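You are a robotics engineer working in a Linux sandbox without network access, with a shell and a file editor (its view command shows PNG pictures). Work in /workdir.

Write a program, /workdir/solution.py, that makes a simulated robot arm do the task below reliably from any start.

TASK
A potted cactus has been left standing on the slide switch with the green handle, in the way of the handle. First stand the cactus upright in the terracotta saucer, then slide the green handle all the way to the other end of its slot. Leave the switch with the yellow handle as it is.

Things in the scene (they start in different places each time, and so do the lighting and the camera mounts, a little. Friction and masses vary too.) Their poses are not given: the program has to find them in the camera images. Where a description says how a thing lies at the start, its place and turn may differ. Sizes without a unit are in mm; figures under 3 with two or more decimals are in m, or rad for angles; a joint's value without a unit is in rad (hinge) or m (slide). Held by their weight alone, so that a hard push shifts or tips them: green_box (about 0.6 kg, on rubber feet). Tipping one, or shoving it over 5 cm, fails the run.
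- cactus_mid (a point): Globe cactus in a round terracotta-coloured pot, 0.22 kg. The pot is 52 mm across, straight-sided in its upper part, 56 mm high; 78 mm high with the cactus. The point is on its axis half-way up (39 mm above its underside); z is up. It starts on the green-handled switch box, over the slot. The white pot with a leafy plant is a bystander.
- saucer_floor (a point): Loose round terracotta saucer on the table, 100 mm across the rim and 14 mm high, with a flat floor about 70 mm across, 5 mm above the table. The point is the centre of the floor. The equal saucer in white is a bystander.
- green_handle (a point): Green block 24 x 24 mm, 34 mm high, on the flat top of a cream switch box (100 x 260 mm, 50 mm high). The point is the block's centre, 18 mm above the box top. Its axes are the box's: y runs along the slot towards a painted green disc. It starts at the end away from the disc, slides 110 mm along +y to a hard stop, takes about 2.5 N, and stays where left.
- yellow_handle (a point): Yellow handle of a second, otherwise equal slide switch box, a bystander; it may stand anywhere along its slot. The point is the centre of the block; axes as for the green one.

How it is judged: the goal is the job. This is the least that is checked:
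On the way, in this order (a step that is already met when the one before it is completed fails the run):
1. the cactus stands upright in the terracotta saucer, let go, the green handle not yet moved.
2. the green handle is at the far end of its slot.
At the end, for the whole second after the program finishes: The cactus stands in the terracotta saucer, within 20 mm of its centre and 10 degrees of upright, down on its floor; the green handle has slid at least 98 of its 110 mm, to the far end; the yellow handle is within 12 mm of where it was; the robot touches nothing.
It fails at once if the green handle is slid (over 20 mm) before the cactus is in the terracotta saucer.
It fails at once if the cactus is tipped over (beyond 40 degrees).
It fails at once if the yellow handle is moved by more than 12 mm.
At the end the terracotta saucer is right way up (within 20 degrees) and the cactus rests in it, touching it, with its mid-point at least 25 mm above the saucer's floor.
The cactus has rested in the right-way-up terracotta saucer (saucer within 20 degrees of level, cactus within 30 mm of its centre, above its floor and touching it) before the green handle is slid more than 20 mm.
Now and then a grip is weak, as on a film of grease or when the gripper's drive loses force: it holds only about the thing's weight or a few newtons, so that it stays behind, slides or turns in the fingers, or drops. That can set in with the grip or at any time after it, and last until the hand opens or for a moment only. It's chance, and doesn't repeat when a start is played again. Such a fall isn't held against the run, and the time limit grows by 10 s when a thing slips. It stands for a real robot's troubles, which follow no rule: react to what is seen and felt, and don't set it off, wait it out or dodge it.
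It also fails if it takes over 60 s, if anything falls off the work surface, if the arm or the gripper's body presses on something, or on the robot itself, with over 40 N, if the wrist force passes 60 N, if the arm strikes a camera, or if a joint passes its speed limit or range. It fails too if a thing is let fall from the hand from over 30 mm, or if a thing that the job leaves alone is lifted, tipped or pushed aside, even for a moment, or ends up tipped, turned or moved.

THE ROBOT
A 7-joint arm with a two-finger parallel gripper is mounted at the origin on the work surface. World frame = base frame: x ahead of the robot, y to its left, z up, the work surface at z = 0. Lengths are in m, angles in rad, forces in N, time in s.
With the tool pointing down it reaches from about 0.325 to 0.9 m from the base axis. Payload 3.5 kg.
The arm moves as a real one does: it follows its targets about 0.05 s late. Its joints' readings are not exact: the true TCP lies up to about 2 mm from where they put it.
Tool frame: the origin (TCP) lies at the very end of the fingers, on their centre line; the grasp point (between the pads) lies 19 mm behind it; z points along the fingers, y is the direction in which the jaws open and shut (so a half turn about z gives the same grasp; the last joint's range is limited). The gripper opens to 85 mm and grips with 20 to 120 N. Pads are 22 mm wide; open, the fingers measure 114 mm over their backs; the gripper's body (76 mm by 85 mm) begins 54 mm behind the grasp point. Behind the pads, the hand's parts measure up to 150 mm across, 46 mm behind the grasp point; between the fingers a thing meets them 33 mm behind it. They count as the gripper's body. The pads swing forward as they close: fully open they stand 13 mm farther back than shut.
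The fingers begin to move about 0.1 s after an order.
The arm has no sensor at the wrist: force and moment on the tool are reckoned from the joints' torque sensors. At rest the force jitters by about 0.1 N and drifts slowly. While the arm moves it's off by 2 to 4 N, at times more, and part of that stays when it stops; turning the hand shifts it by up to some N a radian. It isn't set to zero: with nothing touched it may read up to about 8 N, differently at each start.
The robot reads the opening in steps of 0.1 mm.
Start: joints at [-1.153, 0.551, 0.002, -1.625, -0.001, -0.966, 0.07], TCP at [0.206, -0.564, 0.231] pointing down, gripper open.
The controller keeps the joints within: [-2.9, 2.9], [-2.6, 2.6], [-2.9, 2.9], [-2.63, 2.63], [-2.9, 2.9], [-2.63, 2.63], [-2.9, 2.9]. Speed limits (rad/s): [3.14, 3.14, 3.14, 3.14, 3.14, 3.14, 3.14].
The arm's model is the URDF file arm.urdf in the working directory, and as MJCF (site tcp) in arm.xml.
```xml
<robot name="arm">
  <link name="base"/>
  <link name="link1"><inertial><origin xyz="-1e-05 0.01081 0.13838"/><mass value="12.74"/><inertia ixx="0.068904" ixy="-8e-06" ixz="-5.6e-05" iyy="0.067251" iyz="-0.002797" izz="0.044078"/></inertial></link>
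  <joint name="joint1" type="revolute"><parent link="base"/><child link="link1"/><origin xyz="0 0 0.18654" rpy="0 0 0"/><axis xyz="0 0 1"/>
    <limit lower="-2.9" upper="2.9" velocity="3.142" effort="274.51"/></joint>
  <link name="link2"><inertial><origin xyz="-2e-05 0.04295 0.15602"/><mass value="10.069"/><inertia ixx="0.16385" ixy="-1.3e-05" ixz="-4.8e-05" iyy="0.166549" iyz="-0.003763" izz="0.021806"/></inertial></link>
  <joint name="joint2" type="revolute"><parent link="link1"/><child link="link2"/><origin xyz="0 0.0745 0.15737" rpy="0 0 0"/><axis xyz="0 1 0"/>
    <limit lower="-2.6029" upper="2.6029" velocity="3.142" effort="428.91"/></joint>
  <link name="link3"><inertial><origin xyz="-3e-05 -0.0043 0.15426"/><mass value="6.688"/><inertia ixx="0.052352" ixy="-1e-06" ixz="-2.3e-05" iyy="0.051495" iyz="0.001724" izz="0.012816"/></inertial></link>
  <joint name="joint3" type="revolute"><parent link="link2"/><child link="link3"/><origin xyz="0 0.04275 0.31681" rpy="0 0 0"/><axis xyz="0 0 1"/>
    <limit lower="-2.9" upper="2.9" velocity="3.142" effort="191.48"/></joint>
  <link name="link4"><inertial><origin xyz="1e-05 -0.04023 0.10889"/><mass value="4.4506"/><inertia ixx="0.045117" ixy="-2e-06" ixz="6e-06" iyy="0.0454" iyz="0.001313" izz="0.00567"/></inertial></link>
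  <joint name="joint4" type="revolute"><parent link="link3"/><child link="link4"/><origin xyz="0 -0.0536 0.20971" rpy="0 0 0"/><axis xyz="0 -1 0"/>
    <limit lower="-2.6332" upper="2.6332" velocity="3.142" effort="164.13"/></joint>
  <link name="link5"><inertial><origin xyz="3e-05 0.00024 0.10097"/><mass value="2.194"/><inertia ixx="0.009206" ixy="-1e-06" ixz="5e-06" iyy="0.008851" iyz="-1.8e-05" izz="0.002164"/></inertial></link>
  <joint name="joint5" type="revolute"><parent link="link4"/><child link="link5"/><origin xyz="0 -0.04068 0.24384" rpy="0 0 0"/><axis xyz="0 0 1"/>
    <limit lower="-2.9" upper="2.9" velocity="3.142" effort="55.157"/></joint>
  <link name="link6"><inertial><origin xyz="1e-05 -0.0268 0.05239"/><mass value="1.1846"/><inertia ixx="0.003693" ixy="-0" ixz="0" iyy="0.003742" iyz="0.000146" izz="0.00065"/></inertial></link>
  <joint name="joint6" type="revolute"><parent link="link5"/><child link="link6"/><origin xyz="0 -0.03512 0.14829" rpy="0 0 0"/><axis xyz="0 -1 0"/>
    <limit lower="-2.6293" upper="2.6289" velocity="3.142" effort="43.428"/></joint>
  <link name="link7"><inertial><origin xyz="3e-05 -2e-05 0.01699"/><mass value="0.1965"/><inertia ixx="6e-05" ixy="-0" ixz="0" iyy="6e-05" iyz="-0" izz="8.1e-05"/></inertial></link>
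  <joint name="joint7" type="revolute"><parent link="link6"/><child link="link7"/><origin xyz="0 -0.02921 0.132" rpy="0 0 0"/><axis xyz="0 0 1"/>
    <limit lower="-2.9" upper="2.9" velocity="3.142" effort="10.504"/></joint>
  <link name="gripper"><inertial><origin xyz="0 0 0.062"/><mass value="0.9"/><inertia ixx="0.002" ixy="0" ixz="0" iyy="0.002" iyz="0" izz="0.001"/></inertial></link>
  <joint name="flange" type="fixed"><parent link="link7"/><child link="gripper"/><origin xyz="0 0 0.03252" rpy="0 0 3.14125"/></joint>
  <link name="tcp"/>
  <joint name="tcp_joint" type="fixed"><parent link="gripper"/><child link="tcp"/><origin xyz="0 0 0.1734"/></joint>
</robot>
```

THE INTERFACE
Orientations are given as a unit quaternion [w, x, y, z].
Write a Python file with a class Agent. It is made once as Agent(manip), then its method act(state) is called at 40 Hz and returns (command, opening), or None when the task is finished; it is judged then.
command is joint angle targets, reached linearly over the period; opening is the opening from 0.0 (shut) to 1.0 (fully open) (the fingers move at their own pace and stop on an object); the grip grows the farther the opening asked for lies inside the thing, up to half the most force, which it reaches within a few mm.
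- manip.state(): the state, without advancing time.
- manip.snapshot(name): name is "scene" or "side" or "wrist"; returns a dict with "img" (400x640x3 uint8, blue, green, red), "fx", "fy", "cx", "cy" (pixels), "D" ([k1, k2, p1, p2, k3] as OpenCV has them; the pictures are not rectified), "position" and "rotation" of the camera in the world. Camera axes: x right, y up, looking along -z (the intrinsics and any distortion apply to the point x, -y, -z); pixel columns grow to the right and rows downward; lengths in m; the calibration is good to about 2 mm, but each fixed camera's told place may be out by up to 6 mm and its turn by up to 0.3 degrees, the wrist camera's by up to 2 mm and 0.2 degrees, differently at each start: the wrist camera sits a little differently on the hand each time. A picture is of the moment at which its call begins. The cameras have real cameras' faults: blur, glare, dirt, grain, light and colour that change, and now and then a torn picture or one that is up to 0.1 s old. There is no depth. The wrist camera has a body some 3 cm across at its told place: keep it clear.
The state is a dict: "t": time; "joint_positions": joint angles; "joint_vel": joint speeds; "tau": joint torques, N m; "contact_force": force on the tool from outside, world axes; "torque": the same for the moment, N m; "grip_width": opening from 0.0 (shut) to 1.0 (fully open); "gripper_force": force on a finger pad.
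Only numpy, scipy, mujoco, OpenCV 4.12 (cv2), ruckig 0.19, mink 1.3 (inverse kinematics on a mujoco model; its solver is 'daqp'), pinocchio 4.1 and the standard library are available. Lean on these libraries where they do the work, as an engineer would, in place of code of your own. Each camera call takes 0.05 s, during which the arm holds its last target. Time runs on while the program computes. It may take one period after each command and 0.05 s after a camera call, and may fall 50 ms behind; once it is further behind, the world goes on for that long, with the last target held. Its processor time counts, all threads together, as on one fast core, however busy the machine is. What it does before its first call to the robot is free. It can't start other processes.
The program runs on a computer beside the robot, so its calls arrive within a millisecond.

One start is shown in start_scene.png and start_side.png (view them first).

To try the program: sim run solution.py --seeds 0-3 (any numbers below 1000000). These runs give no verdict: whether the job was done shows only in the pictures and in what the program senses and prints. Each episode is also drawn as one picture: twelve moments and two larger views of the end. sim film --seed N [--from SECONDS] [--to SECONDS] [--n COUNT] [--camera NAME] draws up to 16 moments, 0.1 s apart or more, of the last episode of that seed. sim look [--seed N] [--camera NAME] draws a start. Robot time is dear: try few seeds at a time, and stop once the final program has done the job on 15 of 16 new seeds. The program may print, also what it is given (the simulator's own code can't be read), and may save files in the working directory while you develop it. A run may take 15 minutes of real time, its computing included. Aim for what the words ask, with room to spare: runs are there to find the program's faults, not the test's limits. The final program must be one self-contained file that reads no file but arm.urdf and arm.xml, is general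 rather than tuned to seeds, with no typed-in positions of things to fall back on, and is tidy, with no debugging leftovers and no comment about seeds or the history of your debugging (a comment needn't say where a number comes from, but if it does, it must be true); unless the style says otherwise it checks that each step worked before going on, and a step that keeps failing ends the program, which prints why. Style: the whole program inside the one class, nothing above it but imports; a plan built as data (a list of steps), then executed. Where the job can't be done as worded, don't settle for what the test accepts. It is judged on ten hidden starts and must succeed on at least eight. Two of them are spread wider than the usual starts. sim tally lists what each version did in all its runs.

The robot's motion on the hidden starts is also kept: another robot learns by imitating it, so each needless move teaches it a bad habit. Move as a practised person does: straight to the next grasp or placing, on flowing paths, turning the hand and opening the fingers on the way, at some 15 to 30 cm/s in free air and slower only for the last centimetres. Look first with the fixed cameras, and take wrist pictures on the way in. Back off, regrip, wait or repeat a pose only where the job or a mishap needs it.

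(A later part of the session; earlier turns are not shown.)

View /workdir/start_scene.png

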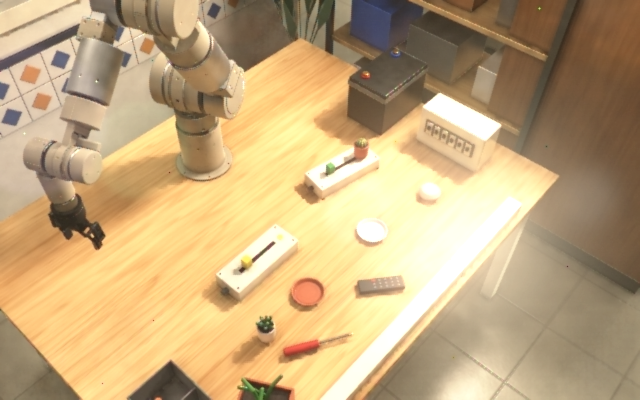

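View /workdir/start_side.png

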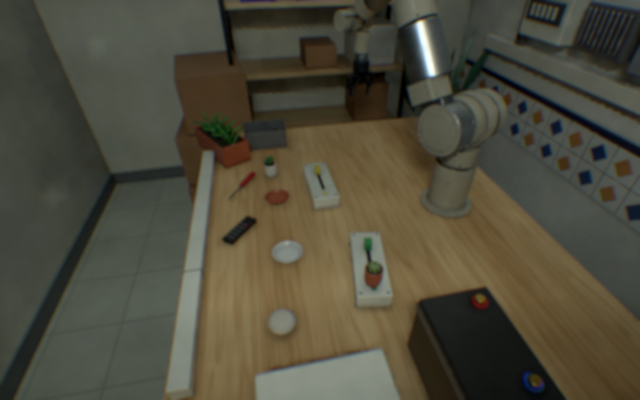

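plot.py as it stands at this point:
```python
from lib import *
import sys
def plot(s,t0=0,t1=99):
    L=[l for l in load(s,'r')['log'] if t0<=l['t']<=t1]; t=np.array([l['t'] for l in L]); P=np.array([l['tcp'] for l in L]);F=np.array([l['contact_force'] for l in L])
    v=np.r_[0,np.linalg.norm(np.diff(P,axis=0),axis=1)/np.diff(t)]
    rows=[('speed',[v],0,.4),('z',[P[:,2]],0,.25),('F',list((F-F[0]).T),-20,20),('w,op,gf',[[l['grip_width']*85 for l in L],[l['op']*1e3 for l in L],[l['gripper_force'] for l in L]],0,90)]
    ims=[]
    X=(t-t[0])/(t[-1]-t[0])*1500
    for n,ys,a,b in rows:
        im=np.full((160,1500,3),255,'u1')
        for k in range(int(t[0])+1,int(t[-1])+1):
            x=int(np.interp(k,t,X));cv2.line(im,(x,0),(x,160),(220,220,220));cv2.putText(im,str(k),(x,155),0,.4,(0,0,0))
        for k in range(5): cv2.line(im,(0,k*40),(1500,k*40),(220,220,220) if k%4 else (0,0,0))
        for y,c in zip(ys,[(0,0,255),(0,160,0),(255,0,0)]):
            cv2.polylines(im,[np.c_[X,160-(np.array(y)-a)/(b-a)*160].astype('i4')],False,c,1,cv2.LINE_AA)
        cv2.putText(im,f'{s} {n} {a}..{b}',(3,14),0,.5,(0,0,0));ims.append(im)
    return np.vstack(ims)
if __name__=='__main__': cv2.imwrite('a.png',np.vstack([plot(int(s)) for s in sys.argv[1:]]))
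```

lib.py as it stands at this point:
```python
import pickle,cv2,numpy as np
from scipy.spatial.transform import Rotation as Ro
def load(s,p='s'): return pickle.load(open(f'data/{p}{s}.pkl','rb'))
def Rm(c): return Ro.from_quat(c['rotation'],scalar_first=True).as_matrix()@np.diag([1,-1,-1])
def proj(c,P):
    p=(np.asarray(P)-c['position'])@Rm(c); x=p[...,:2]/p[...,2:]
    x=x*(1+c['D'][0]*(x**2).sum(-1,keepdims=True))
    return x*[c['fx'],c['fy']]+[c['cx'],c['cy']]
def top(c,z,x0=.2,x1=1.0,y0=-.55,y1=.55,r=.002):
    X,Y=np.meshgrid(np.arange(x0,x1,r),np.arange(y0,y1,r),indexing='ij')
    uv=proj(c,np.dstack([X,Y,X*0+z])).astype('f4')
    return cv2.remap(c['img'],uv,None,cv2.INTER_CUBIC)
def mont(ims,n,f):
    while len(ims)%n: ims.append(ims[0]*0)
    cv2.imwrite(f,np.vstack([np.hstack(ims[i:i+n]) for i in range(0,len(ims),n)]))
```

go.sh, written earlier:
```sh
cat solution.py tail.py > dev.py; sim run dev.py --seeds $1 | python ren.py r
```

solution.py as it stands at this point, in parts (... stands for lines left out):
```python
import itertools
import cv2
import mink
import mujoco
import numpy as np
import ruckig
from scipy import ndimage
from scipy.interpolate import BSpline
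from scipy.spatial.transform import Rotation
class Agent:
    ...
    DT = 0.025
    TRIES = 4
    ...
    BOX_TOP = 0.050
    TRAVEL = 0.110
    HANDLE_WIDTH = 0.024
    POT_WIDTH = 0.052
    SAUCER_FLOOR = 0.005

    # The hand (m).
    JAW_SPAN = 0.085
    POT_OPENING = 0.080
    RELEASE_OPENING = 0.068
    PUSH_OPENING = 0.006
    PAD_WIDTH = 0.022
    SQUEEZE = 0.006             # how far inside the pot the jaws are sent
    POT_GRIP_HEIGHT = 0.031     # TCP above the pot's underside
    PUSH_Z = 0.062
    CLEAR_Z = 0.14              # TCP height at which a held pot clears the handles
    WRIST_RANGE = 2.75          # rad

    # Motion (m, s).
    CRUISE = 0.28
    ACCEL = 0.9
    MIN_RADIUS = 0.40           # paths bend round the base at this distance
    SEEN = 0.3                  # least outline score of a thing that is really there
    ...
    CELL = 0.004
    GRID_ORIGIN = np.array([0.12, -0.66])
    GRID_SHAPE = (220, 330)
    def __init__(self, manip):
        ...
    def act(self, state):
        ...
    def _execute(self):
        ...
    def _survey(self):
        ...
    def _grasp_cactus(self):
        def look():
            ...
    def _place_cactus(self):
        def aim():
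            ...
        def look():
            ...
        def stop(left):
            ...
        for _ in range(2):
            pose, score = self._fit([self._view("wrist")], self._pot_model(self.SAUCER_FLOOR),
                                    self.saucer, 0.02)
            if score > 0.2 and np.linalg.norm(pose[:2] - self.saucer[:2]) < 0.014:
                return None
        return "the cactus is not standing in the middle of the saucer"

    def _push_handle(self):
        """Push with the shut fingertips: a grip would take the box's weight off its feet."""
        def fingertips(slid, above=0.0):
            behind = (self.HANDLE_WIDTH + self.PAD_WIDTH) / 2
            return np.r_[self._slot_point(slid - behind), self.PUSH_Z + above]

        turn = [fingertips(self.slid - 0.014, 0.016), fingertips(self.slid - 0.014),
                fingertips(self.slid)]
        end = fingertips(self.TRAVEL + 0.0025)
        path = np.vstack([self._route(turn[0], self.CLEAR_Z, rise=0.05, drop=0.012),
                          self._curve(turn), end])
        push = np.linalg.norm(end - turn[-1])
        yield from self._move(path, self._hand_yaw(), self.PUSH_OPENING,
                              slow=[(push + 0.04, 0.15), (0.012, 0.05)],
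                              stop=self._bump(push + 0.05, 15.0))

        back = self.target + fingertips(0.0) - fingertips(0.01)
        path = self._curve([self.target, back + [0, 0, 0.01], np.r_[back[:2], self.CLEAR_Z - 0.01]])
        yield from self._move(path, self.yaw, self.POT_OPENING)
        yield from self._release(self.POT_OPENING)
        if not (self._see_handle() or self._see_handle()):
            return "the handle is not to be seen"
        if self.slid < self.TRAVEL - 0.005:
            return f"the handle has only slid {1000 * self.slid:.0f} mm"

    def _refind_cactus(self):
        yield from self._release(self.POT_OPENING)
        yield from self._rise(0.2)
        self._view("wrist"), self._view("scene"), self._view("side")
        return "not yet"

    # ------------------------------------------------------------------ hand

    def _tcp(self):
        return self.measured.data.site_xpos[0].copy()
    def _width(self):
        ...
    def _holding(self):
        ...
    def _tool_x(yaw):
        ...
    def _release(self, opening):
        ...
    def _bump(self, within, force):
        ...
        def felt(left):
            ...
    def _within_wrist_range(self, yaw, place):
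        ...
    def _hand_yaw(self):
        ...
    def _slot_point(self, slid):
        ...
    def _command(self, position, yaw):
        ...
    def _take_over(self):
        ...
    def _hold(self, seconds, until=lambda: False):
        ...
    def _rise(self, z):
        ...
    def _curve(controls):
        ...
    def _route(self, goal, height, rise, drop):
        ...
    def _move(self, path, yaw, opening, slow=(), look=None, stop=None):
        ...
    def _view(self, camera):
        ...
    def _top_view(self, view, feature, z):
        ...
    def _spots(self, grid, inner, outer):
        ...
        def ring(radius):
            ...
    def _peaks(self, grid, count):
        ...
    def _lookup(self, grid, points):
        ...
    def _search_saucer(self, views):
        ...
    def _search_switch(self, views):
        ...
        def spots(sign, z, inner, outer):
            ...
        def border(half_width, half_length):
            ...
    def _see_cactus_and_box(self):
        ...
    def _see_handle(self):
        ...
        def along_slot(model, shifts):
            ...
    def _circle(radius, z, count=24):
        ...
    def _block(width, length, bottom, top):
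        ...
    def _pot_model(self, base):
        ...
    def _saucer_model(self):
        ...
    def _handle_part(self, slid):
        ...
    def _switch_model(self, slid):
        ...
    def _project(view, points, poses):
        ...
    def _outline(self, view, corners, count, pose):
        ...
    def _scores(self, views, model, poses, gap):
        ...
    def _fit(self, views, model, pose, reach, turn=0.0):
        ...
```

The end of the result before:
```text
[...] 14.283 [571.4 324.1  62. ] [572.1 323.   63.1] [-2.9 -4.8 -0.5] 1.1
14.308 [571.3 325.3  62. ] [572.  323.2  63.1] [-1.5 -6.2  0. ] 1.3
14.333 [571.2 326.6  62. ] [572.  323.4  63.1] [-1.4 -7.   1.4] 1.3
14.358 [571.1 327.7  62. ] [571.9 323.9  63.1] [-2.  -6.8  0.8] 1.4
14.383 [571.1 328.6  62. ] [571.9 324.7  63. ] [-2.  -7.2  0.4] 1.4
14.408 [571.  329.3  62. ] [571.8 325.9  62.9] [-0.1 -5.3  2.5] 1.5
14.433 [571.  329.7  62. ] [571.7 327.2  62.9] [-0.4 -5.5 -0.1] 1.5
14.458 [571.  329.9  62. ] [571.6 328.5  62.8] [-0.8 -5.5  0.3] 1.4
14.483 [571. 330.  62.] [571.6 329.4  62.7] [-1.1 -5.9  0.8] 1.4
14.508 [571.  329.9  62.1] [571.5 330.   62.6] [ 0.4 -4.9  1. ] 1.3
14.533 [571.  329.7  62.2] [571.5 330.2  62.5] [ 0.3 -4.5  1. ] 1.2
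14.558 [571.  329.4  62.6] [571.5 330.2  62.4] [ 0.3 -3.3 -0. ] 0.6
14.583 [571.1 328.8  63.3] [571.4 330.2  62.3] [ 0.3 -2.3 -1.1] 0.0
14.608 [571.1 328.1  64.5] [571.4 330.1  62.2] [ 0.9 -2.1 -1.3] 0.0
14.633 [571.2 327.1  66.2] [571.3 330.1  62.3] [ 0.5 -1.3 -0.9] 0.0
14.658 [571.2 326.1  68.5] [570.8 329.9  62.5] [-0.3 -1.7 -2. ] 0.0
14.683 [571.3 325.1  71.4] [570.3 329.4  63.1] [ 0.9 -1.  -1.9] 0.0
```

```bash
cd /workdir; python - <<'E'
s=open('solution.py').read()
def sub(a,b,new):
    global s
    i=s.index(a); j=s.index(b,i); s=s[:i]+new+s[j:]
s=s.replace("    PUSH_Z = 0.062\n","    PUSH_Z = (0.072, 0.058)     # TCP height at the start and the end of a push\n")
sub("    def _push_handle","        if not (self._see_handle",'''    def _push_handle(self):
        """Push with the shut fingertips, sloping down all the way.

        The box only just holds against the handle's drag. Any upward rub of the pads unloads its
        feet and it skids; a downward rub presses it to the table.
        """
        def fingertips(slid, z):
            return np.r_[self._slot_point(slid - (self.HANDLE_WIDTH + self.PAD_WIDTH) / 2), z]

        def stop(left):
            drag.append(self.state["gripper_force"])
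            at_end = left < 0.016 and drag[-1] > max(np.median(drag[-12:]), 1.2) + 0.8
            return at_end or drag[-1] > 8.0 and left < push or bump(left)

        high, low = self.PUSH_Z
        turn = [fingertips(self.slid - 0.02, high + 0.022), fingertips(self.slid - 0.02, high + 0.004),
                fingertips(self.slid, high)]
        end = fingertips(self.TRAVEL + 0.005, low)
        path = np.vstack([self._route(turn[0], self.CLEAR_Z, rise=0.05, drop=0.002),
                          self._curve(turn), end])
        push = np.linalg.norm(end - turn[-1])
        drag, bump = [], self._bump(push + 0.05, 15.0)
        yield from self._move(path, self._hand_yaw(), self.PUSH_OPENING,
                              slow=[(push + 0.03, 0.10), (0.012, 0.035)], stop=stop)

        back = self.target + fingertips(0.0, 0.0) - fingertips(0.012, 0.0)
        path = self._curve([self.target, back + [0, 0, 0.005], np.r_[back[:2], self.CLEAR_Z - 0.02]])
        yield from self._move(path, self.yaw, self.CHECK_OPENING)
        yield from self._release(self.CHECK_OPENING)
''')
s=s.replace("    PUSH_OPENING","    CHECK_OPENING = 0.045       # lets the wrist camera see the handle between the fingers\n    PUSH_OPENING",1)
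open('solution.py','w').write(s)
E
bash go.sh 0-3 | grep -v "n=2/"; python plot.py 0 1; python -c "
from lib import *
np.set_printoptions(precision=1,suppress=True,linewidth=200)
for s in range(4):
  L=[l for l in load(s,'r')['log'] if l['op']<.01 and l['tcp'][2]<.08]
  print(np.array([l['gripper_force'] for l in L]));print(np.array([l['tcp'][2]*1e3 for l in L]))
"
```

View /workdir/a.png

```text
seed 0: ran (11.27 s, 0.07 s of it while the program computed)
  peaks (forces smoothed over 0.04 s; joint_speed as a share of its limit): {'wrist_N': 9.46, 'joint_speed': 0.38}
  printed:
      fit t=2.35 n=1/132 [466 -171 -24] d=[6.9 -4.6 0.1] sc=0.48
      fit t=2.35 n=1/80 [484 -127 0] d=[8.6 -2.9 0.0] sc=0.60
      fit t=3.48 n=1/132 [466 -171 -23] d=[-0.8 0.7 0.8] sc=0.37
      fit t=3.48 n=1/80 [484 -126 0] d=[0.0 1.0 0.0] sc=0.42
      fit t=4.67 n=1/60 [657 -71 0] d=[5.4 -3.8 0.0] sc=0.35
      fit t=5.78 n=1/80 [656 -70 0] d=[-1.9 1.0 0.0] sc=0.30
      fit t=9.93 n=1/108 [468 -169 -24] d=[0.9 -0.5 -0.8] sc=0.54
      switch True 110.0
    Done after 9.9 s
seed 1: ran (12.49 s, 0.07 s of it while the program computed)
  peaks (forces smoothed over 0.04 s; joint_speed as a share of its limit): {'wrist_N': 7.96, 'joint_speed': 0.25}
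  printed:
      fit t=3.59 n=1/132 [575 206 3] d=[1.5 3.8 0.0] sc=0.62
      fit t=3.59 n=1/80 [578 227 0] d=[1.9 3.9 0.0] sc=0.63
      fit t=4.74 n=1/132 [574 206 3] d=[-0.8 0.0 0.0] sc=0.40
      fit t=4.74 n=1/80 [578 227 0] d=[0.0 0.0 0.0] sc=0.48
      fit t=6.34 n=1/60 [688 -17 0] d=[2.3 8.3 0.0] sc=0.49
      fit t=7.44 n=1/80 [689 -16 0] d=[1.0 1.0 0.0] sc=0.34
      fit t=11.14 n=1/108 [575 211 4] d=[1.4 0.0 0.3] sc=0.57
      switch True 110.0
    Done after 11.1 s
seed 2: ran (11.99 s, 0.07 s of it while the program computed)
  peaks (forces smoothed over 0.04 s; joint_speed as a share of its limit): {'wrist_N': 7.92, 'joint_speed': 0.29}
  printed:
      fit t=2.67 n=1/132 [512 -114 -5] d=[-0.8 -5.4 0.0] sc=0.34
      fit t=2.67 n=1/80 [520 -44 0] d=[4.7 -6.7 0.0] sc=0.45
      fit t=3.82 n=1/132 [513 -114 -6] d=[0.8 0.0 -0.3] sc=0.30
      fit t=3.82 n=1/80 [520 -44 0] d=[0.0 0.0 0.0] sc=0.28
      fit t=5.27 n=1/60 [718 49 0] d=[-0.8 -3.8 0.0] sc=0.40
      fit t=6.34 n=1/80 [717 50 0] d=[-1.0 1.0 0.0] sc=0.35
      fit t=10.64 n=1/108 [513 -110 -5] d=[0.9 0.0 0.0] sc=0.43
      switch True 109.0
    Done after 10.6 s
seed 3: ran (12.66 s, 0.06 s of it while the program computed)
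  peaks (forces smoothed over 0.04 s; joint_speed as a share of its limit): {'wrist_N': 12.66, 'joint_speed': 0.23}
  printed:
      fit t=3.56 n=1/132 [513 228 20] d=[0.0 5.4 0.0] sc=0.61
      fit t=3.56 n=1/80 [496 254 0] d=[0.0 2.9 0.0] sc=0.63
      fit t=4.71 n=1/132 [513 226 20] d=[0.8 -1.5 -0.3] sc=0.43
      fit t=4.71 n=1/80 [495 254 0] d=[-1.0 0.0 0.0] sc=0.51
      fit t=6.43 n=1/60 [665 -2 0] d=[-1.5 6.9 0.0] sc=0.48
      fit t=7.56 n=1/80 [665 -2 0] d=[0.0 0.0 0.0] sc=0.35
      fit t=11.31 n=1/108 [512 230 20] d=[0.0 0.0 0.3] sc=0.59
      switch True 110.0
    Done after 11.3 s
seed 0 drawn, picture: /workdir/pics/film_44_0.png
seed 1 drawn, picture: /workdir/pics/film_44_1.png
seed 2 drawn, picture: /workdir/pics/film_44_2.png
seed 3 drawn, picture: /workdir/pics/film_44_3.png
4 run
[0.  0.  0.  0.  0.  0.7 1.6 1.6 1.6 1.7 1.7 1.7 1.7 1.7 1.7 1.7 1.7 1.7 1.7 1.7 1.7 1.6 1.6 1.6 1.6 1.6 1.6 1.6 1.6 1.6 1.6 1.6 1.6 1.6 1.6 1.6 1.6 1.6 1.6 1.6 1.6 1.6 1.6 1.6 1.6 1.6 1.6 1.6 1.5
 1.4 1.4 1.3 1.3 2.2 2.5 2.5 2.4 1.6 0.  0.  0.  0.  0.  0.  0.  0.  0.  0. ]
[79.5 77.8 76.3 75.1 74.1 73.4 72.9 72.7 72.6 72.4 72.2 72.  71.7 71.4 71.  70.5 70.1 69.6 69.2 68.8 68.4 67.9 67.5 67.2 66.8 66.4 66.1 65.7 65.4 65.1 64.8 64.4 64.1 63.8 63.5 63.1 62.8 62.5 62.1
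 61.8 61.5 61.2 60.9 60.6 60.3 60.  59.7 59.4 59.2 59.  58.9 58.8 58.8 58.7 58.7 58.7 58.6 58.6 58.5 58.4 58.5 59.1 60.3 62.2 64.8 68.2 72.4 77.3]
[0.  0.  0.  0.  0.  0.  1.6 1.6 1.6 1.6 1.6 1.6 1.6 1.6 1.6 1.6 1.7 1.7 1.7 1.7 1.7 1.7 1.7 1.6 1.6 1.6 1.6 1.6 1.6 1.6 1.6 1.6 1.7 1.7 1.6 1.6 1.6 1.6 1.6 1.6 1.6 1.6 1.6 1.6 1.6 1.6 1.6 1.6 1.5
 1.4 1.4 1.3 1.3 1.3 1.4 1.4 3.3 2.  1.6 1.  0.  0.  0.  0.  0.  0.  0.  0.  0.  0. ]
[79.1 77.4 75.8 74.5 73.4 72.6 72.2 72.  72.  71.9 71.7 71.5 71.3 71.1 70.8 70.4 70.  69.5 69.1 68.7 68.3 67.9 67.5 67.1 66.8 66.4 66.1 65.7 65.4 65.1 64.7 64.4 64.1 63.8 63.5 63.1 62.8 62.5 62.2
 61.9 61.6 61.3 61.  60.6 60.3 60.  59.7 59.4 59.2 59.  58.8 58.8 58.7 58.7 58.6 58.6 58.5 58.5 58.4 58.3 58.3 58.2 58.3 58.7 59.8 61.6 64.2 67.7 72.  77.1]
[0.  0.  0.  0.  0.  1.6 1.6 1.6 1.7 1.7 1.7 1.7 1.7 1.7 1.7 1.7 1.7 1.7 1.7 1.7 1.7 1.7 1.7 1.7 1.7 1.7 1.7 1.7 1.7 1.6 1.6 1.6 1.6 1.6 1.6 1.6 1.6 1.6 1.6 1.6 1.6 1.6 1.6 1.6 1.6 1.6 1.6 1.5 1.4
 1.4 1.3 1.3 1.3 1.4 2.4 2.4 2.2 1.6 0.  0.  0.  0.  0.  0.  0.  0.  0.  0. ]
[78.2 76.7 75.4 74.3 73.5 73.  72.8 72.6 72.5 72.1 71.6 71.2 70.9 70.6 70.3 70.  69.6 69.2 68.9 68.6 68.3 68.  67.7 67.3 67.  66.6 66.2 65.8 65.5 65.1 64.7 64.4 64.  63.7 63.4 63.  62.7 62.4 62.1
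 61.8 61.5 61.1 60.8 60.5 60.2 59.9 59.7 59.4 59.2 59.1 59.  58.9 58.8 58.8 58.7 58.7 58.7 58.7 58.5 58.3 58.4 58.8 59.9 61.7 64.3 67.8 72.1 77.2]
[0.  0.  0.  0.  0.  0.  1.7 1.6 1.6 1.6 1.7 1.7 1.7 1.7 1.6 1.6 1.7 1.7 1.7 1.7 1.7 1.7 1.7 1.7 1.7 1.6 1.6 1.6 1.6 1.6 1.6 1.6 1.6 1.6 1.6 1.6 1.6 1.6 1.6 1.6 1.6 1.6 1.6 1.6 1.6 1.6 1.6 1.6 1.5
 1.4 1.4 1.3 1.3 1.3 1.4 1.4 2.4 2.3 1.9 1.3 0.  0.  0.  0.  0.  0.  0.  0.  0.  0. ]
[79.1 77.4 75.9 74.7 73.8 73.  72.5 72.3 72.3 72.3 72.2 71.9 71.6 71.3 70.9 70.5 70.1 69.7 69.2 68.8 68.4 68.  67.6 67.2 66.8 66.5 66.1 65.8 65.4 65.1 64.7 64.4 64.  63.7 63.3 63.  62.7 62.4 62.1
 61.8 61.5 61.2 60.9 60.6 60.3 60.  59.7 59.4 59.2 59.  58.9 58.8 58.7 58.7 58.6 58.5 58.5 58.5 58.5 58.4 58.4 58.3 58.4 58.9 60.1 61.9 64.5 67.9 72.1 77. ]
```

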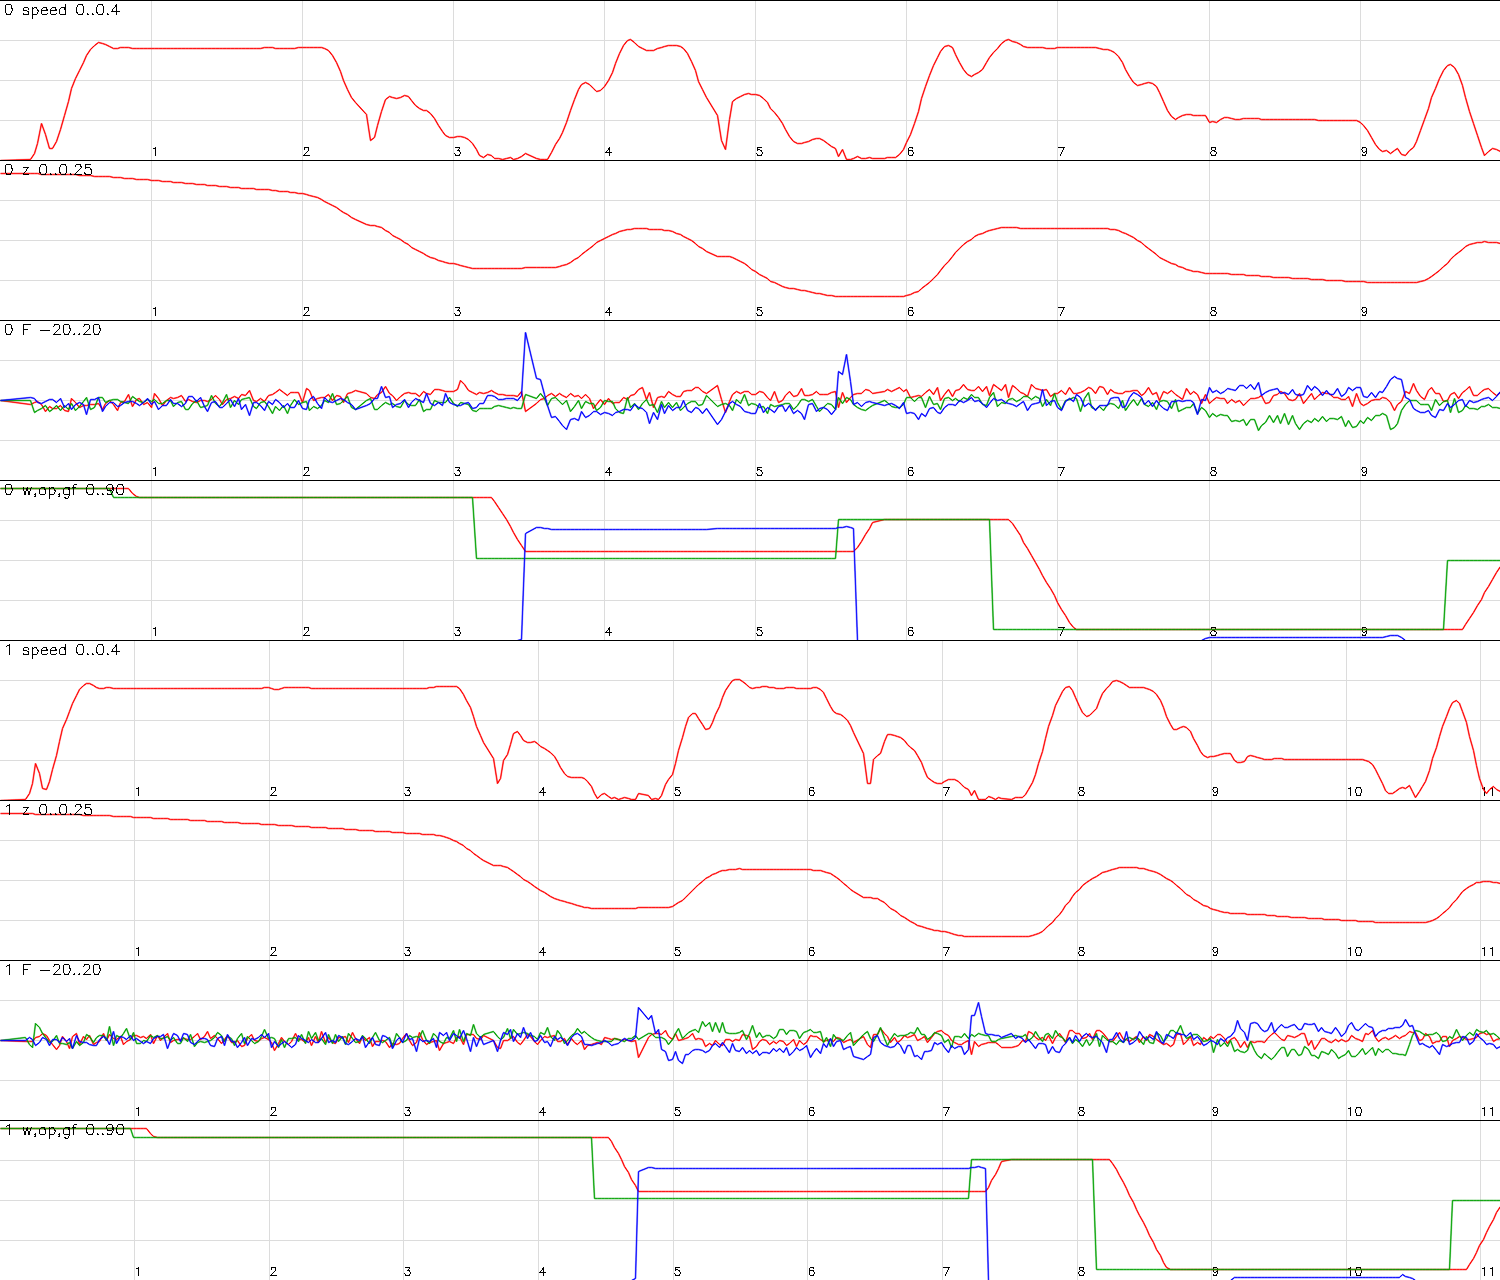

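```bash
cd /workdir; sed -i 's/drag\[-1\] > max(np.median(drag\[-12:\]), 1.2) + 0.8/drag[-1] > max(np.median(drag[-6:]), 1.2) + 0.5/' solution.py
cat > summ.py <<'E'
from lib import *
import sys
np.set_printoptions(precision=1,suppress=True,linewidth=200)
a,b=map(int,sys.argv[1].split('-'))
for s in range(a,b+1):
  try: D=load(s,'r')
  except Exception: print(s,'no log'); continue
  L=D['log']; g=np.array([l['gripper_force'] for l in L if l['op']<.01 and l['tcp'][2]<.08]+[0])
  h=np.array([(l['gripper_force'],l['grip_width']*85) for l in L if abs(l['op']-.046)<1e-4 and l['grip_width']*85<53]+[(60,50)])[2:]
  B=[f[3] for f in D['fits'] if sum(q[3] for q in f[2])>100]
  F=np.array([l['contact_force'] for l in L]); F-=F[0]
  print(s,'T %.1f'%L[-1]['t'],'push med/max',np.array([np.median(g),g.max()]),'grip minF,w',h.min(0),'box moved',(B[-1]-B[min(2,len(B)-1)])*[1e3,1e3,57],'Fmax',abs(F).max(0),'q7max %.2f'%max(l['joint_positions'][6] for l in L),'sc',' '.join('%.2f'%f[4] for f in D['fits'][3:]))
E
bash go.sh 4-15 | grep -v "fit t=\|drawn\|printed"; python summ.py 4-15
```

```text
seed 4: ran (12.0 s, 0.05 s of it while the program computed)
  peaks (forces smoothed over 0.04 s; joint_speed as a share of its limit): {'wrist_N': 6.97, 'joint_speed': 0.33}
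      switch True 108.0
    Done after 10.7 s
seed 5: ran (13.01 s, 0.06 s of it while the program computed)
  peaks (forces smoothed over 0.04 s; joint_speed as a share of its limit): {'wrist_N': 8.31, 'joint_speed': 0.33}
      switch True 109.0
    Done after 11.7 s
seed 6: ran (13.22 s, 0.07 s of it while the program computed)
  peaks (forces smoothed over 0.04 s; joint_speed as a share of its limit): {'wrist_N': 12.6, 'joint_speed': 0.22}
      switch True 110.0
    Done after 11.9 s
seed 7: ran (13.59 s, 0.07 s of it while the program computed)
  peaks (forces smoothed over 0.04 s; joint_speed as a share of its limit): {'wrist_N': 6.94, 'joint_speed': 0.29}
      switch True 110.0
    Done after 12.2 s
seed 8: ran (11.29 s, 0.09 s of it while the program computed)
  peaks (forces smoothed over 0.04 s; joint_speed as a share of its limit): {'wrist_N': 8.18, 'joint_speed': 0.24}
      switch True 110.0
    Done after 9.9 s
seed 9: ran (11.69 s, 0.07 s of it while the program computed)
  peaks (forces smoothed over 0.04 s; joint_speed as a share of its limit): {'wrist_N': 7.7, 'joint_speed': 0.28}
      switch True 110.0
    Done after 10.3 s
seed 10: ran (12.94 s, 0.07 s of it while the program computed)
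  peaks (forces smoothed over 0.04 s; joint_speed as a share of its limit): {'wrist_N': 7.54, 'joint_speed': 0.38}
      switch True 109.0
    Done after 11.6 s
seed 11: ran (13.3 s)
  peaks (forces smoothed over 0.04 s; joint_speed as a share of its limit): {'wrist_N': 9.47, 'joint_speed': 0.5}
      switch True 109.0
    Done after 11.9 s
seed 12: ran (12.02 s, 0.05 s of it while the program computed)
  peaks (forces smoothed over 0.04 s; joint_speed as a share of its limit): {'wrist_N': 12.38, 'joint_speed': 0.31}
      switch True 109.0
    Done after 10.7 s
seed 13: ran (13.63 s, 0.08 s of it while the program computed)
  peaks (forces smoothed over 0.04 s; joint_speed as a share of its limit): {'wrist_N': 15.76, 'joint_speed': 0.31}
      switch True 109.0
    Done after 12.3 s
seed 14: ran (7.17 s, 0.09 s of it while the program computed)
  peaks (forces smoothed over 0.04 s; joint_speed as a share of its limit): {'wrist_N': 9.34, 'joint_speed': 0.32}
    4.7 s, place cactus: the cactus slipped out of the fingers
    Giving up on 'place cactus': not yet
seed 15: ran (12.82 s, 0.07 s of it while the program computed)
  peaks (forces smoothed over 0.04 s; joint_speed as a share of its limit): {'wrist_N': 9.47, 'joint_speed': 0.36}
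      switch True 110.0
    Done after 11.5 s
12 run
4 T 10.7 push med/max [1.6 2.3] grip minF,w [60.  49.9] box moved [2.2 6.1 0.3] Fmax [ 4.6  6.3 21. ] q7max 2.14 sc 0.58 0.62 0.45 0.43 0.41 0.34 0.61
5 T 11.7 push med/max [1.6 3.4] grip minF,w [60.  49.9] box moved [1.7 3.6 0.3] Fmax [ 6.   8.6 12.2] q7max 2.35 sc 0.57 0.67 0.48 0.50 0.51 0.33 0.62
6 T 11.9 push med/max [1.5 1.7] grip minF,w [19.8 49.6] box moved [-1.   8.4  0.3] Fmax [ 5.3  6.5 46.2] q7max 1.80 sc 0.50 0.54 0.36 0.36 0.46 0.33 0.47
7 T 12.2 push med/max [1.6 2.5] grip minF,w [60.  49.9] box moved [-0.7  3.   0.3] Fmax [ 3.9  8.6 22. ] q7max 2.18 sc 0.53 0.63 0.40 0.44 0.52 0.39 0.56
8 T 9.9 push med/max [1.6 2.6] grip minF,w [60. 50.] box moved [-0.3  3.5  0.3] Fmax [ 4.4  5.5 10.3] q7max 1.56 sc 0.51 0.61 0.39 0.44 0.41 0.35 0.54
9 T 10.3 push med/max [1.6 2.1] grip minF,w [60.  49.9] box moved [-1.1  2.4  0.3] Fmax [4.4 7.4 8.6] q7max 1.59 sc 0.51 0.61 0.35 0.46 0.44 0.32 0.48
10 T 11.6 push med/max [1.6 2.5] grip minF,w [60.  49.8] box moved [ 0.1 -0.9  0. ] Fmax [ 5.9  8.3 17.8] q7max 2.34 sc 0.57 0.66 0.45 0.49 0.46 0.33 0.60
11 T 11.9 push med/max [1.6 2.9] grip minF,w [60.  49.9] box moved [ 2.4  2.3 -0.5] Fmax [ 5.   6.5 18.1] q7max 2.60 sc 0.56 0.65 0.46 0.48 0.34 0.35 0.60
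12 T 10.7 push med/max [1.6 1.9] grip minF,w [60.  49.9] box moved [0.8 7.5 0.3] Fmax [ 7.1  5.2 17.4] q7max 2.07 sc 0.57 0.70 0.47 0.53 0.48 0.34 0.59
13 T 12.3 push med/max [1.6 2.8] grip minF,w [ 9.8 49.5] box moved [0.1 2.  0.3] Fmax [ 5.8  5.5 19.2] q7max 2.31 sc 0.60 0.67 0.48 0.48 0.48 0.36 0.58
14 T 5.7 push med/max [0. 0.] grip minF,w [ 0.  48.6] box moved [0. 0. 0.] Fmax [ 5.8  3.2 16.2] q7max 2.10 sc 0.55 0.63 0.39 0.46
15 T 11.5 push med/max [1.6 2.2] grip minF,w [60.  49.9] box moved [ 1.8  2.7 -0.3] Fmax [ 5.4  6.9 14.9] q7max 2.47 sc 0.52 0.63 0.42 0.42 0.46 0.32 0.52
```

```bash
cd /workdir; python plot.py 6 13; python -c "
from lib import *
np.set_printoptions(precision=1,suppress=True,linewidth=200)
for l in load(14,'r')['log']:
  if 3.9<l['t']<5.0: print(round(l['t'],3),l['tcp']*1e3,l['contact_force'],round(l['gripper_force'],1),round(l['grip_width']*85,1))
for s in (6,12,13,4):
  L=[l for l in load(s,'r')['log'] if l['op']<.01 and l['tcp'][2]<.08]
  print(np.array([l['gripper_force'] for l in L]))
for s in (6,13):
  print(s,[(round(l['t'],2),round(l['tcp'][2]*1e3,1),round(l['contact_force'][2]),round(l['gripper_force'])) for l in load(s,'r')['log'] if .04<l['op']<.07 and l['tcp'][2]<.045][:40])
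mont([p[2]['img'] for p in load(14,'r')['pics'][-4:]],2,'b.png')
"
```

View /workdir/a.png

View /workdir/b.png

```text
3.917 [443.1 127.1  80.7] [0.8 2.7 0.2] 0.0 80.0
3.942 [443.1 127.1  80.5] [1.1 3.1 0.1] 0.0 80.0
3.967 [443.2 127.1  80.5] [1.7 2.3 0.4] 0.0 80.0
3.992 [443.4 127.1  80.7] [1.2 0.9 1.5] 0.0 80.0
4.017 [443.5 127.1  80.9] [0.7 1.5 2.1] 0.0 80.0
4.042 [443.6 127.2  81. ] [0.4 1.4 1.3] 0.0 77.6
4.067 [443.5 127.3  81. ] [0.7 1.6 0.6] 0.0 74.4
4.092 [443.5 127.3  81.1] [0.5 1.9 1. ] 0.0 70.9
4.117 [443.6 127.3  81.2] [0.9 2.  0.9] 0.0 67.6
4.142 [443.7 127.4  81.2] [1.5 2.2 0.6] 0.0 63.9
4.167 [443.7 127.4  81.3] [1.8 2.  0.7] 0.0 60.3
4.192 [443.6 127.4  81.3] [1.8 1.6 1.1] 0.0 56.7
4.217 [443.6 127.4  81.2] [1.3 0.4 4.8] 2.3 53.0
4.242 [443.9 127.4  81.6] [-4.2  2.8 16.5] 59.9 50.1
4.317 [444.2 127.6  81.7] [0.9 0.9 9.1] 62.7 49.9
4.342 [444.2 127.6  81.8] [1.8 1.9 7.3] 62.7 49.9
4.367 [444.2 127.6  81.8] [2.3 0.6 2.6] 62.2 49.9
4.392 [444.2 127.6  81.8] [ 2.7  0.1 -0.1] 61.9 49.9
4.417 [443.8 127.6  81.9] [ 2.3  2.  -2.2] 62.4 49.9
4.442 [442.9 127.3  82.3] [ 4.2  1.9 -2.6] 62.3 49.9
4.467 [441.9 127.   83.2] [ 2.3  0.4 -3.5] 62.3 49.9
4.492 [441.3 126.7  84.8] [ 0.6  1.  -1.8] 24.8 50.8
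4.517 [441.1 126.6  87.2] [ 0.9  3.1 -3.7] 12.0 50.9
4.542 [441.  126.6  90.3] [-0.7  1.7 -2.6] 7.0 50.9
4.567 [441.2 126.7  94.2] [ 1.9  1.1 -3.5] 5.9 50.9
4.592 [441.5 126.8  98.5] [ 0.6  2.3 -2.5] 4.5 50.9
4.617 [441.9 126.9 103.2] [ 1.4  0.5 -1.7] 2.1 50.9
4.642 [442.4 127.1 108.1] [ 1.2  2.6 -1.4] 0.0 48.6
4.667 [443.1 127.3 112.9] [ 0.5  2.4 -0.1] 0.0 46.5
4.692 [444.4 127.2 117.5] [-2.3  0.3 -1.6] 0.0 46.0
4.717 [447.9 127.2 120.8] [2.7 1.9 2.8] 0.0 46.0
4.742 [450.2 127.8 121.6] [4.5 1.7 5.4] 0.0 46.0
4.767 [448.7 128.8 119.6] [4.2 0.5 2.2] 0.0 46.0
4.792 [445.4 129.3 116.5] [ 0.9  3.3 -1.7] 0.0 48.4
4.817 [443.  128.8 114. ] [ 1.6  1.6 -2.9] 0.0 51.9
4.842 [442.2 127.8 112.9] [ 0.7  1.7 -2.2] 0.0 55.5
4.867 [442.2 126.9 112.6] [ 2.3  1.2 -0.3] 0.0 59.1
4.892 [442.1 126.9 112.3] [3.2 0.9 0.2] 0.0 62.7
4.917 [441.9 127.5 111.8] [ 3.3  2.6 -0.4] 0.0 66.2
4.942 [441.6 128.  111.4] [ 1.5  2.8 -0.1] 0.0 69.7
4.967 [441.5 127.9 111.3] [0.8 2.8 0.6] 0.0 73.2
4.992 [441.7 127.4 111.5] [0.2 0.6 0.8] 0.0 76.5
[0.  0.  0.  0.  0.  0.  0.  1.5 1.6 1.5 1.3 1.3 1.5 1.5 1.5 1.6 1.6 1.6 1.6 1.7 1.7 1.7 1.7 1.7 1.7 1.7 1.7 1.7 1.7 1.7 1.7 1.7 1.7 1.7 1.6 1.6 1.6 1.6 1.6 1.6 1.6 1.6 1.6 1.6 1.6 1.6 1.6 1.6 1.6
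 1.5 1.5 1.4 1.3 1.3 1.3 1.3 1.4 1.4 1.4 1.4 1.4 1.4 1.4 1.4 1.3 1.3 1.3 1.2 0.8 0.6 0.8 0.8 0.5 0.  0.  0.  0.  0.  0.  0. ]
[0.  0.  0.  0.  0.  0.  1.6 1.6 1.6 1.7 1.7 1.7 1.6 1.6 1.6 1.7 1.7 1.7 1.7 1.7 1.7 1.7 1.7 1.7 1.7 1.7 1.6 1.6 1.6 1.6 1.6 1.6 1.6 1.6 1.6 1.6 1.6 1.6 1.6 1.6 1.6 1.6 1.6 1.6 1.6 1.6 1.6 1.5 1.5
 1.4 1.3 1.3 1.3 1.4 1.4 1.4 1.8 1.8 1.8 1.9 1.7 1.7 1.6 1.6 1.6 1.4 1.1 1.  1.2 0.7 0.  0.  0.  0.  0.  0.  0.  0. ]
[0.  0.  0.  0.  0.  1.4 1.6 1.6 1.7 1.7 1.7 1.7 1.7 1.7 1.7 1.7 1.7 1.7 1.7 1.7 1.6 1.6 1.6 1.6 1.6 1.6 1.6 1.6 1.6 1.6 1.6 1.6 1.6 1.6 1.6 1.6 1.6 1.6 1.6 1.6 1.6 1.6 1.6 1.6 1.6 1.6 1.6 1.5 1.5
 1.4 1.3 1.3 1.3 1.4 2.4 2.8 2.8 1.6 0.1 0.  0.  0.  0.  0.  0.  0.  0.  0. ]
[0.  0.  0.  0.  0.  0.  0.  0.  0.  1.6 1.6 1.6 1.7 1.7 1.7 1.7 1.6 1.6 1.6 1.6 1.6 1.6 1.7 1.7 1.7 1.7 1.7 1.7 1.7 1.7 1.7 1.7 1.6 1.6 1.6 1.7 1.7 1.7 1.7 1.7 1.7 1.7 1.7 1.6 1.6 1.6 1.6 1.6 1.6
 1.5 1.4 1.4 1.3 1.3 1.3 1.4 1.4 1.4 1.4 1.4 1.4 1.4 1.4 2.3 2.2 2.1 1.5 1.1 0.8 0.  0.  0.  0.  0.  0.  0.  0. ]
6 [(6.17, np.float64(44.3), 0, 66), (6.19, np.float64(43.1), -2, 66), (6.22, np.float64(41.8), 0, 66), (6.24, np.float64(40.6), 0, 66), (6.27, np.float64(39.5), 46, 72), (6.29, np.float64(39.6), 6, 67), (6.32, np.float64(39.6), 11, 67), (6.34, np.float64(39.6), 7, 67), (6.37, np.float64(39.7), 2, 66), (6.39, np.float64(39.6), 0, 0), (6.42, np.float64(39.4), 0, 0), (6.44, np.float64(39.4), 0, 0), (6.47, np.float64(39.5), 0, 0), (6.49, np.float64(39.6), 0, 0), (6.57, np.float64(39.6), -1, 0), (6.59, np.float64(39.5), -1, 0), (6.62, np.float64(39.5), -1, 0), (6.64, np.float64(39.6), -1, 0), (6.67, np.float64(39.8), -1, 0), (6.69, np.float64(40.4), -1, 0), (6.72, np.float64(41.4), -2, 0), (6.74, np.float64(42.9), 0, 0)]
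13 [(7.76, np.float64(44.4), 1, 66), (7.78, np.float64(43.2), 0, 66), (7.81, np.float64(41.9), 1, 66), (7.83, np.float64(40.6), 0, 66), (7.86, np.float64(40.3), 13, 67), (7.88, np.float64(40.2), 17, 67), (7.91, np.float64(40.2), 20, 68), (7.93, np.float64(40.3), 11, 67), (7.96, np.float64(40.3), 4, 66), (7.98, np.float64(40.2), 1, 0), (8.01, np.float64(40.2), 1, 0), (8.03, np.float64(40.2), 1, 0), (8.06, np.float64(40.3), 2, 0), (8.08, np.float64(40.4), 2, 0), (8.16, np.float64(40.2), 2, 0), (8.18, np.float64(40.2), 2, 0), (8.21, np.float64(40.2), 2, 0), (8.23, np.float64(40.3), 1, 0), (8.26, np.float64(40.6), 1, 0), (8.28, np.float64(41.1), 2, 0), (8.31, np.float64(42.0), 0, 0), (8.33, np.float64(43.6), -1, 0)]
```

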